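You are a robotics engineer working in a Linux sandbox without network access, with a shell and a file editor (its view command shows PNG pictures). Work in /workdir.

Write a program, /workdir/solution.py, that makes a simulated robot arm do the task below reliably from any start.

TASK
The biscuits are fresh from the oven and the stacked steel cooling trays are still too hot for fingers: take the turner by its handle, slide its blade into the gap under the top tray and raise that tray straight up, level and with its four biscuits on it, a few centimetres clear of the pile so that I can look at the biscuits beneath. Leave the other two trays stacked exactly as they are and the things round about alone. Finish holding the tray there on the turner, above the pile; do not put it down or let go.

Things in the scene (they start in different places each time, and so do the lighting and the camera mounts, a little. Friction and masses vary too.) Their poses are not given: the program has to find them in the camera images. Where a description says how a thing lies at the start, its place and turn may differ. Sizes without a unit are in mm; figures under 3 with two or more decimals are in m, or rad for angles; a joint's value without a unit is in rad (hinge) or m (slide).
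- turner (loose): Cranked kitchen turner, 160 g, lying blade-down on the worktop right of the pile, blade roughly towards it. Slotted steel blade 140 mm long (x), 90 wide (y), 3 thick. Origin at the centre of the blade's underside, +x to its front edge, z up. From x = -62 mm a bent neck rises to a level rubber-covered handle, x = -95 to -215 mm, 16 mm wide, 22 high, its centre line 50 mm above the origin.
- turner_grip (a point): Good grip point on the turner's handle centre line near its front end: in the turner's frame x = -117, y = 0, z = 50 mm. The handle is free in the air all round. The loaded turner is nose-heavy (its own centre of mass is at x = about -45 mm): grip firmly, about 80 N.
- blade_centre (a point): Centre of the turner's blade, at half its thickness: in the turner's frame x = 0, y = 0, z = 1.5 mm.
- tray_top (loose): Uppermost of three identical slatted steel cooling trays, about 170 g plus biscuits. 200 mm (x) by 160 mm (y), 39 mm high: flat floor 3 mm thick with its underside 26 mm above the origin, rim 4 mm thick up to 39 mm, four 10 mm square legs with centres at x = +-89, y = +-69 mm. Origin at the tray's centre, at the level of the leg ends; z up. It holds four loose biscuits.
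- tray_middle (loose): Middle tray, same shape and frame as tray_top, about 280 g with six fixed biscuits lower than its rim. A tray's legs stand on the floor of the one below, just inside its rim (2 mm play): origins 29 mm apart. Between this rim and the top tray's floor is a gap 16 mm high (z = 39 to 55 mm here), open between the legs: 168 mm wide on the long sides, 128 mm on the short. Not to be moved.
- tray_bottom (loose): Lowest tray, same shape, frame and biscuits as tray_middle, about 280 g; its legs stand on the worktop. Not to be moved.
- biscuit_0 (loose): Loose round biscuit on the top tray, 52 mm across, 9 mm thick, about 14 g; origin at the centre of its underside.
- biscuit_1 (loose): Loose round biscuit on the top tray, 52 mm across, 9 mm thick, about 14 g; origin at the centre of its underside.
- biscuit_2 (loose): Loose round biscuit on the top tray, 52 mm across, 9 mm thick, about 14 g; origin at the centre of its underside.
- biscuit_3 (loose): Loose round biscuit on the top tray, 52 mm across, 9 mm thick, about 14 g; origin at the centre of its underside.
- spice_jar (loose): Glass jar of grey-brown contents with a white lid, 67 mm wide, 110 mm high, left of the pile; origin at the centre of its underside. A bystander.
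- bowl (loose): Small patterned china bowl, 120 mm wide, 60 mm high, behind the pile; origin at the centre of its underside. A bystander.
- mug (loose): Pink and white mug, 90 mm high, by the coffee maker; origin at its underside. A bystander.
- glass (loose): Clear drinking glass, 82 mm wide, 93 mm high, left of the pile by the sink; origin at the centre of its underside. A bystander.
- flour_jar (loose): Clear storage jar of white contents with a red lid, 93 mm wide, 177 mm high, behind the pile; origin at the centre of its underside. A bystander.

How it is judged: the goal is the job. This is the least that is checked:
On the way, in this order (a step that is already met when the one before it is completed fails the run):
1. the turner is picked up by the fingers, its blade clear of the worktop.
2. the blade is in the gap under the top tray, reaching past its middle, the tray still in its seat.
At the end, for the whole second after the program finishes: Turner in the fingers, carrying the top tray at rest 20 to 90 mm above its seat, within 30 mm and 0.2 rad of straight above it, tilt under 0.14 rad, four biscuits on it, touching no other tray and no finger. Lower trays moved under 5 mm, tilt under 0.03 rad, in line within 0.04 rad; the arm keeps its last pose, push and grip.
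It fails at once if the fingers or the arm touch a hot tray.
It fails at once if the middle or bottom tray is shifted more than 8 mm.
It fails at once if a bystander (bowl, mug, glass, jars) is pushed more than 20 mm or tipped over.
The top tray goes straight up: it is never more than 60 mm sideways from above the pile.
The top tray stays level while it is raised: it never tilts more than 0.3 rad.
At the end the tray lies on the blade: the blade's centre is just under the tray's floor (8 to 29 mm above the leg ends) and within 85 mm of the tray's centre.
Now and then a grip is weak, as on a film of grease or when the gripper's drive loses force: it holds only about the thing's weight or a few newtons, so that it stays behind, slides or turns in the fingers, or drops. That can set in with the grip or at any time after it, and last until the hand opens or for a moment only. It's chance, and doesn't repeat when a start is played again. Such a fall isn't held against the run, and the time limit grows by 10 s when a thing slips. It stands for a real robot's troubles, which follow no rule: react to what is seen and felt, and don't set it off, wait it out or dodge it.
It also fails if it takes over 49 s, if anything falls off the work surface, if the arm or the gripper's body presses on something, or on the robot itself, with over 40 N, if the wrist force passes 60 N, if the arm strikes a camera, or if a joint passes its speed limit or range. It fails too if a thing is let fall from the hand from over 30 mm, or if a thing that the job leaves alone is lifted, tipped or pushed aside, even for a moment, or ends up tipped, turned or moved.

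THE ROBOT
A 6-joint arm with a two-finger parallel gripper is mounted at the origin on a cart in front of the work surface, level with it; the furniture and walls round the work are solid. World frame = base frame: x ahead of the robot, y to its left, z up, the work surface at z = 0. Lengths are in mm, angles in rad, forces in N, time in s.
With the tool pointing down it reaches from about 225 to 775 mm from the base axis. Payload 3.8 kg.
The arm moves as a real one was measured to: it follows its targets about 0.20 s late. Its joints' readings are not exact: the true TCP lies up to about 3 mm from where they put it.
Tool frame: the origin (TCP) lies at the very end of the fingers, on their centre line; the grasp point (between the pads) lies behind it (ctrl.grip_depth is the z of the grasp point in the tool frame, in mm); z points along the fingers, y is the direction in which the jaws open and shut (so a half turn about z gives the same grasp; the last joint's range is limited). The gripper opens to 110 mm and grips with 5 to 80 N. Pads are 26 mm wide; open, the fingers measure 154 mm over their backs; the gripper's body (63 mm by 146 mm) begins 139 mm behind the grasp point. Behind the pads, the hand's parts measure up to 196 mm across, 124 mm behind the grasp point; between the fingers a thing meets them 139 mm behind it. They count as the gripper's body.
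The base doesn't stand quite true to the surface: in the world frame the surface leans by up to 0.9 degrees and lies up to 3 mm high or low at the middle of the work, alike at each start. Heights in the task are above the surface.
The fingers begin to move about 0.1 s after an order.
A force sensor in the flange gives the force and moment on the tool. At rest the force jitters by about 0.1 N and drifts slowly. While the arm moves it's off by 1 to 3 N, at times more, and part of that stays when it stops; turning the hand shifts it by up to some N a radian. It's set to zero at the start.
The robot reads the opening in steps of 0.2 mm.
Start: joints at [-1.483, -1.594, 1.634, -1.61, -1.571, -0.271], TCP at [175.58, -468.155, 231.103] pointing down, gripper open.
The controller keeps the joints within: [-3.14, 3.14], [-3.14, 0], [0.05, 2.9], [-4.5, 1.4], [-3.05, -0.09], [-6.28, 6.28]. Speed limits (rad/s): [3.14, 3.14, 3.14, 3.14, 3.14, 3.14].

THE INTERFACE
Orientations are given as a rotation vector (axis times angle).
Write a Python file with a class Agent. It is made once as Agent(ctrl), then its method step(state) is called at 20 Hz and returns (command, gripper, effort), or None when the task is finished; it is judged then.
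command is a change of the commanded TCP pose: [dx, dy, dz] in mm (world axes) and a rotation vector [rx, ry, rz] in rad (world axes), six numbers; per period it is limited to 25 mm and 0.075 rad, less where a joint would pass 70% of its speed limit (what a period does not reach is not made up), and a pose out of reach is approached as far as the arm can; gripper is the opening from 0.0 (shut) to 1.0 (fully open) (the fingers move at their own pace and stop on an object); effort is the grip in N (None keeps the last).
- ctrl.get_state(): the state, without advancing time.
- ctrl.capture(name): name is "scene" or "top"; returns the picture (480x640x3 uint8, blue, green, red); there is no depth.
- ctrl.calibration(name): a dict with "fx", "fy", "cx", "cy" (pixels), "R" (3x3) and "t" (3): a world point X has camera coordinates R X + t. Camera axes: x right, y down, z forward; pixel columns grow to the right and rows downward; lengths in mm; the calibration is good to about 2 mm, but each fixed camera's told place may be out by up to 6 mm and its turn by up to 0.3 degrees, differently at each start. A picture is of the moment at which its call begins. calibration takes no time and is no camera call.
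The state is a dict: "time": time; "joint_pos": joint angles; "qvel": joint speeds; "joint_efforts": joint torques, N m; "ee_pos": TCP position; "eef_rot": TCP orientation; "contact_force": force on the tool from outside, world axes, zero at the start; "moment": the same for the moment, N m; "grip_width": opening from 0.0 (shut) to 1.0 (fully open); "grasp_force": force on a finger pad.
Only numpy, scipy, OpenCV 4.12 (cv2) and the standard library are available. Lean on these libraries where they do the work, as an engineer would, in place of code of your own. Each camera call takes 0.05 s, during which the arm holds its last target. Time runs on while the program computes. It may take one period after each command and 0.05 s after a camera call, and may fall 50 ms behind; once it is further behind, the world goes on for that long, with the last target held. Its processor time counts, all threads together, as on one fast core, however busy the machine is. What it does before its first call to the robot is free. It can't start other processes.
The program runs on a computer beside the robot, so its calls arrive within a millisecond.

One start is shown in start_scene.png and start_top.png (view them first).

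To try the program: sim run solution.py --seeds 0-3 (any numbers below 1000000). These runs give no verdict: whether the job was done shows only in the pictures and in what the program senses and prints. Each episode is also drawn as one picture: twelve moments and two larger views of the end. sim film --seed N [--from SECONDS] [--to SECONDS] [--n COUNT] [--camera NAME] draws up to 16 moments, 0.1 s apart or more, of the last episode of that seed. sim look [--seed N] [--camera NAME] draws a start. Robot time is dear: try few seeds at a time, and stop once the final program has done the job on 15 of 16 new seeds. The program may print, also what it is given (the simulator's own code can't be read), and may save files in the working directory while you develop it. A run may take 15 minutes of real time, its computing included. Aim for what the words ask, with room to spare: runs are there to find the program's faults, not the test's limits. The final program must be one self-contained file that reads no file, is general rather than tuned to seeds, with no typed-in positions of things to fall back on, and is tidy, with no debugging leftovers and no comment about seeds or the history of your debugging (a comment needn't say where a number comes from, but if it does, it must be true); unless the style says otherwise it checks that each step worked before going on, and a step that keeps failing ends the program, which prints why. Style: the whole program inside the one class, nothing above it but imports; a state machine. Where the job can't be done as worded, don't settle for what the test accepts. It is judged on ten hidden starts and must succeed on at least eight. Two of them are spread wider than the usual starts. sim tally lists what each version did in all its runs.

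View /workdir/start_scene.png

View /workdir/start_top.png

```bash
cd /workdir; ls -la; sim --help; sim run --help; sim look --help; sim film --help; nproc; python3 -V
```

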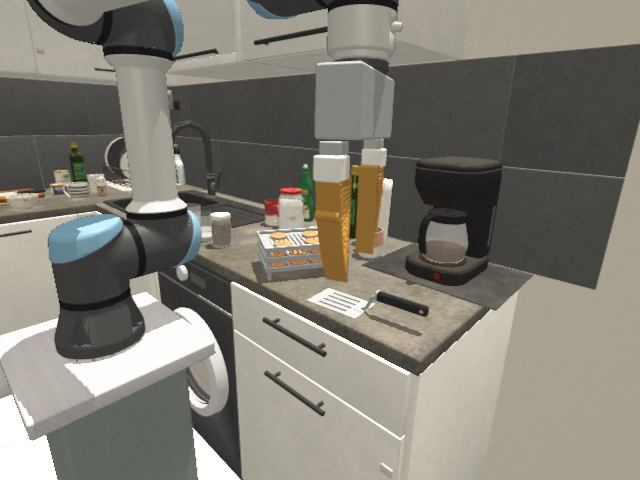

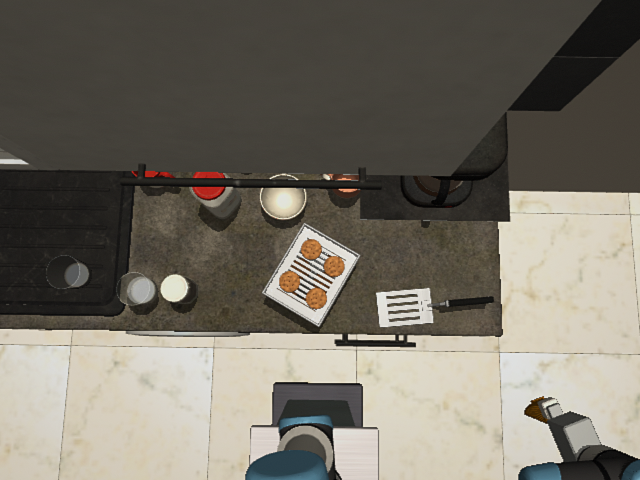

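```text
total 776
drwxr-xr-x  3 agent agent   4096 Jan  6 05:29 .
drwxr-xr-x 23 root  root    4096 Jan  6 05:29 ..
drwxr-xr-x  2 agent agent   4096 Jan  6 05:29 pics
-rw-r--r--  1 agent agent 410497 Jan  1  1970 start_scene.png
-rw-r--r--  1 agent agent 368602 Jan  1  1970 start_top.png
usage: sim [-h] {run,look,film,tally} ...

positional arguments:
  {run,look,film,tally}

options:
  -h, --help            show this help message and exit
usage: sim run [-h] [--seeds SEEDS] [--film] program

positional arguments:
  program

options:
  -h, --help     show this help message and exit
  --seeds SEEDS
  --film
usage: sim look [-h] [--seed SEED] [--camera CAMERA]

options:
  -h, --help       show this help message and exit
  --seed SEED
  --camera CAMERA
usage: sim film [-h] [--seed SEED] [--from START] [--to STOP] [--n N]
                [--camera CAMERA]

options:
  -h, --help       show this help message and exit
  --seed SEED
  --from START
  --to STOP
  --n N
  --camera CAMERA
4
Python 3.13.15
```

```bash
cd /workdir; mkdir -p data; cat > grab.py <<'E'
import numpy as np, cv2, pickle, time, os
class Agent:
    def __init__(s, ctrl):
        s.c=ctrl
        d={n:(ctrl.capture(n),ctrl.calibration(n)) for n in ('scene','top')}
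        d['state']=ctrl.get_state()
        k=len(os.listdir('data'))
        print(k,d['state'],d['scene'][1],d['top'][1],ctrl.grip_depth, [a for a in dir(ctrl) if a[0]!='_'])
        pickle.dump(d,open(f'data/{k}.pkl','wb'))
    def step(s,st): return None
E
sim run grab.py --seeds 0-1; ls data pics; sim tally
```

```text
seed 0: ran (1.4 s)
  peaks (forces smoothed over 0.04 s; joint_speed as a share of its limit): {'wrist_N': 0.02, 'joint_speed': 0.0}
  printed:
    1 {'time': 0.1, 'joint_pos': array([-1.483296, -1.594308,  1.6338  , -1.610304, -1.5708  , -0.271296]), 'qvel': array([ 0.00025263, -0.00184993,  0.00282988,  0.00106593,  0.00066543,
            0.00165745]), 'joint_efforts': array([-3.51783322e-01, -2.33012948e+01, -2.45956028e+01, -2.84231413e+00,
           -3.69127517e-02,  4.19119777e-03]), 'ee_pos': array([ 175.58196298, -468.15530855,  231.10726276]), 'eef_rot': array([ 1.78939774e+00,  2.58217252e+00, -2.26208844e-05]), 'contact_force': array([-0.01828394, -0.15563919,  0.07693826]), 'moment': array([-0.0052451 , -0.00409824, -0.00406706]), 'grasp_force': 0.0, 'grip_width': 1.0005429864253395} {'fx': 374.7241732058175, 'fy': 374.7241732058175, 'cx': 323.17648897364853, 'cy': 237.73767636443193, 'R': array([[ 0.66179253, -0.74928114, -0.02466626],
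           [-0.22799769, -0.16981433, -0.95873883],
           [ 0.71417624,  0.64011005, -0.28321622]]), 't': array([-423.86377343,  210.66547497,  719.97784827])} {'fx': 531.6382423809721, 'fy': 531.6382423809721, 'cx': 324.6108596705646, 'cy': 233.48788005338852, 'R': array([[ 0.00261256, -0.99999589, -0.00117668],
           [-0.98563076, -0.0023763 , -0.16889748],
           [ 0.16889399,  0.00160103, -0.98563292]]), 't': array([1.13648920e+00, 6.39271474e+02, 1.28676788e+03])} -18.9 ['IKError', 'calibration', 'capture', 'get_state', 'grip_depth']
seed 1: ran (1.4 s)
  peaks (forces smoothed over 0.04 s; joint_speed as a share of its limit): {'wrist_N': 0.02, 'joint_speed': 0.0}
  printed:
    0 {'time': 0.1, 'joint_pos': array([-1.483308, -1.594308,  1.6338  , -1.610292, -1.5708  , -0.271296]), 'qvel': array([ 0.00131872, -0.00101275,  0.00512803,  0.00385501,  0.00120722,
            0.0010089 ]), 'joint_efforts': array([-3.61348185e-01, -2.32939218e+01, -2.45957776e+01, -2.83121696e+00,
           -4.59977417e-02,  7.71013000e-03]), 'ee_pos': array([ 175.57598724, -468.15333558,  231.10606272]), 'eef_rot': array([-1.78941705e+00, -2.58216731e+00,  8.12537299e-06]), 'contact_force': array([ 0.23553716, -0.03805666,  0.07309006]), 'moment': array([ 0.00284508,  0.01038747, -0.00326296]), 'grasp_force': 0.0, 'grip_width': 1.0005429864253395} {'fx': 374.7241732058175, 'fy': 374.7241732058175, 'cx': 323.17648897364853, 'cy': 237.73767636443193, 'R': array([[ 0.66434718, -0.74741855,  0.00288695],
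           [-0.21120947, -0.19143703, -0.95851052],
           [ 0.71696122,  0.63617401, -0.28504252]]), 't': array([-429.89370138,  207.38665936,  695.87836734])} {'fx': 531.6382423809721, 'fy': 531.6382423809721, 'cx': 324.6108596705646, 'cy': 233.48788005338852, 'R': array([[-1.91889198e-02, -9.99815745e-01,  5.11930821e-04],
           [-9.89302502e-01,  1.89130817e-02, -1.44647349e-01],
           [ 1.44611015e-01, -3.28208082e-03, -9.89483139e-01]]), 't': array([  -2.86319422,  606.78706471, 1297.60632249])} -18.9 ['IKError', 'calibration', 'capture', 'get_state', 'grip_depth']
2 run
data:
0.pkl
1.pkl

pics:
version 1, grab.py: 2 runs, on seeds 0-1; peak wrist force 0 N, highest fall 0 mm, largest shift of a thing to be left alone 0 mm
The program as it stands hasn't run.
```

```bash
cd /workdir; rm data/*; cat > grab.py <<'E'
import numpy as np, cv2, pickle, time, os
class Agent:
    def __init__(s, ctrl):
        s.c=ctrl
        d={n:(ctrl.capture(n),ctrl.calibration(n)) for n in ('scene','top')}
        d['state']=ctrl.get_state()
        k='%08d'%int(abs(d['top'][1]['t'][1])*1e4)
        print(k)
        pickle.dump(d,open(f'data/{k}.pkl','wb'))
    def step(s,st): return None
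E
sim run grab.py --seeds 0-15 > grab.log; python3 - <<'E'
import re,os,pickle,cv2,numpy as np
t=open('grab.log').read()
for s,k in re.findall(r'seed (\d+):.*?printed:\s+(\d+)',t,re.S): os.rename(f'data/{k}.pkl',f'data/s{s}.pkl')
D=[pickle.load(open(f'data/s{s}.pkl','rb')) for s in range(16)]
for n,sl in (('top',np.s_[140:380,130:530]),('scene',np.s_[140:380,130:530])):
    cv2.imwrite(f'{n}_all.png',np.vstack([np.hstack([D[4*i+j][n][0][sl] for j in range(4)]) for i in range(4)]))
for d in D:
    print([np.round(-d[n][1]['R'].T@d[n][1]['t']) for n in ('top','scene')])
E
ls pics
```

View /workdir/top_all.png

View /workdir/scene_all.png

```text
[array([4.130e+02, 1.000e+00, 1.376e+03]), array([-186., -743.,  395.])]
[array([ 413.,  -10., 1372.]), array([-170., -724.,  398.])]
[array([ 398.,  -18., 1400.]), array([-190., -743.,  404.])]
[array([ 414.,  -18., 1396.]), array([-181., -731.,  408.])]
[array([ 415.,  -12., 1368.]), array([-175., -721.,  420.])]
[array([ 389.,  -12., 1398.]), array([-179., -715.,  397.])]
[array([ 397.,  -31., 1399.]), array([-168., -715.,  421.])]
[array([ 4.140e+02, -1.000e+00,  1.369e+03]), array([-200., -736.,  392.])]
[array([ 388.,   -5., 1390.]), array([-201., -723.,  415.])]
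[array([ 386.,  -17., 1395.]), array([-189., -711.,  396.])]
[array([ 401.,  -16., 1402.]), array([-199., -722.,  394.])]
[array([ 390.,  -13., 1369.]), array([-199., -719.,  416.])]
[array([ 393.,  -20., 1401.]), array([-170., -728.,  411.])]
[array([ 413.,  -26., 1378.]), array([-181., -725.,  398.])]
[array([ 389.,  -16., 1369.]), array([-180., -727.,  394.])]
[array([ 393.,  -27., 1369.]), array([-204., -730.,  392.])]
```

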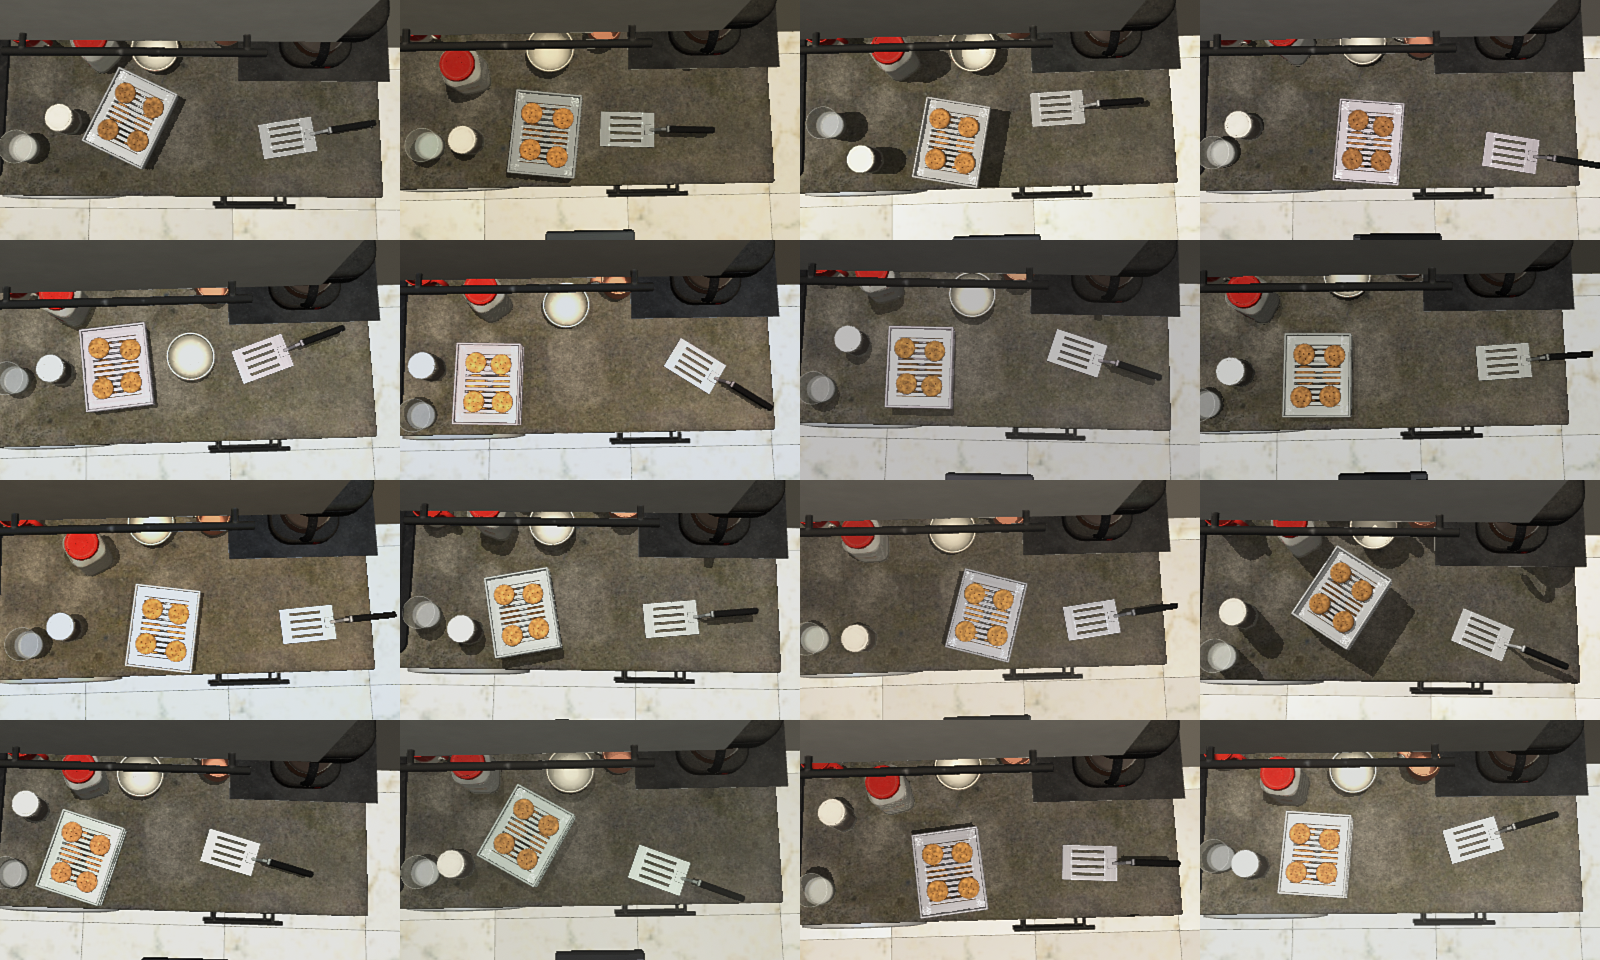

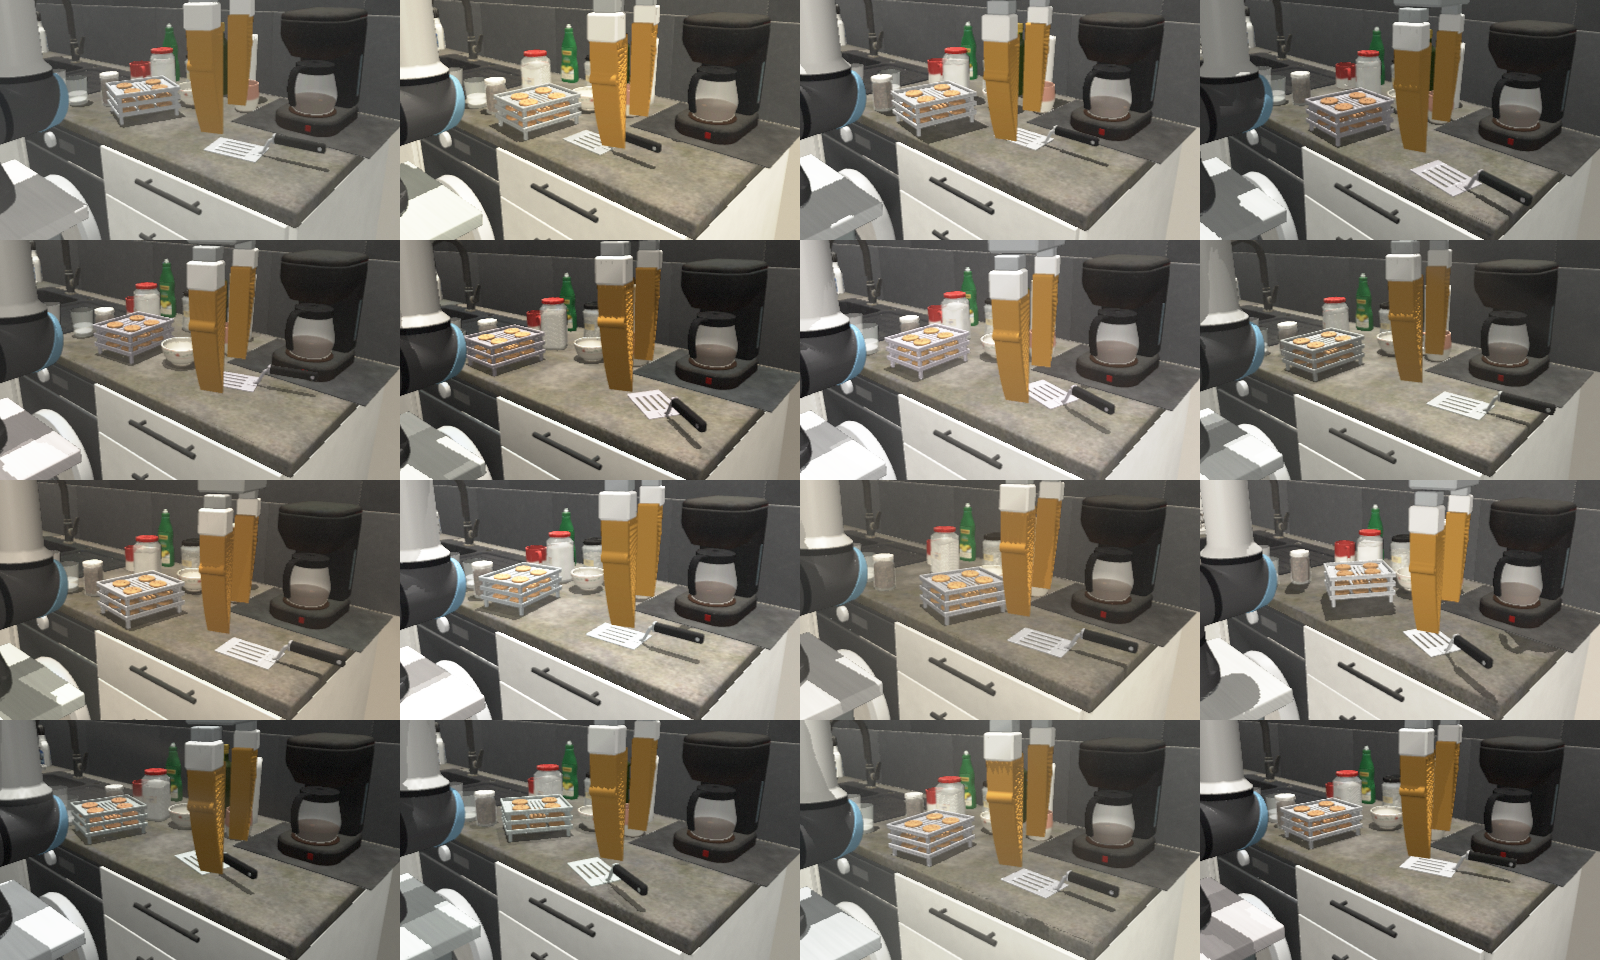

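```bash
cd /workdir; cat > util.py <<'E'
import pickle,cv2,numpy as np
def load(s): return pickle.load(open(f'data/s{s}.pkl','rb'))
def K(c): return np.array([[c['fx'],0,c['cx']],[0,c['fy'],c['cy']],[0,0,1]])
def rect(img,c,z,x0=280,x1=800,y0=-560,y1=420,r=1):
    A=np.array([[0,-r,x1],[-r,0,y1],[0,0,1.]])
    H=K(c)@np.c_[c['R'][:,0],c['R'][:,1],c['R'][:,2]*z+c['t']]@A
    return cv2.warpPerspective(img,H,(int((y1-y0)/r),int((x1-x0)/r)),flags=cv2.INTER_CUBIC|cv2.WARP_INVERSE_MAP)
def back(c,u,v,z):
    o=-c['R'].T@c['t']; d=c['R'].T@np.array([(u-c['cx'])/c['fx'],(v-c['cy'])/c['fy'],1]); return o+d*(z-o[2])/d[2]
E
python3 - <<'E'
from util import *
cv2.imwrite('a.png',np.vstack([np.hstack([rect(*load(s)['top'],z) for s,z in r]) for r in (((1,97),(4,97)),((11,97),(6,0)))]))
d=load(11); cv2.imwrite('b.png',np.vstack([cv2.resize(d['scene'][0][170:370,200:530],None,fx=4,fy=4,interpolation=cv2.INTER_CUBIC),cv2.resize(load(3)['scene'][0][170:370,200:530],None,fx=4,fy=4,interpolation=cv2.INTER_CUBIC)]))
d=load(0); cv2.imwrite('c.png',np.hstack([d['scene'][0],d['top'][0]]))
E
```

View /workdir/a.png

View /workdir/b.png

View /workdir/c.png

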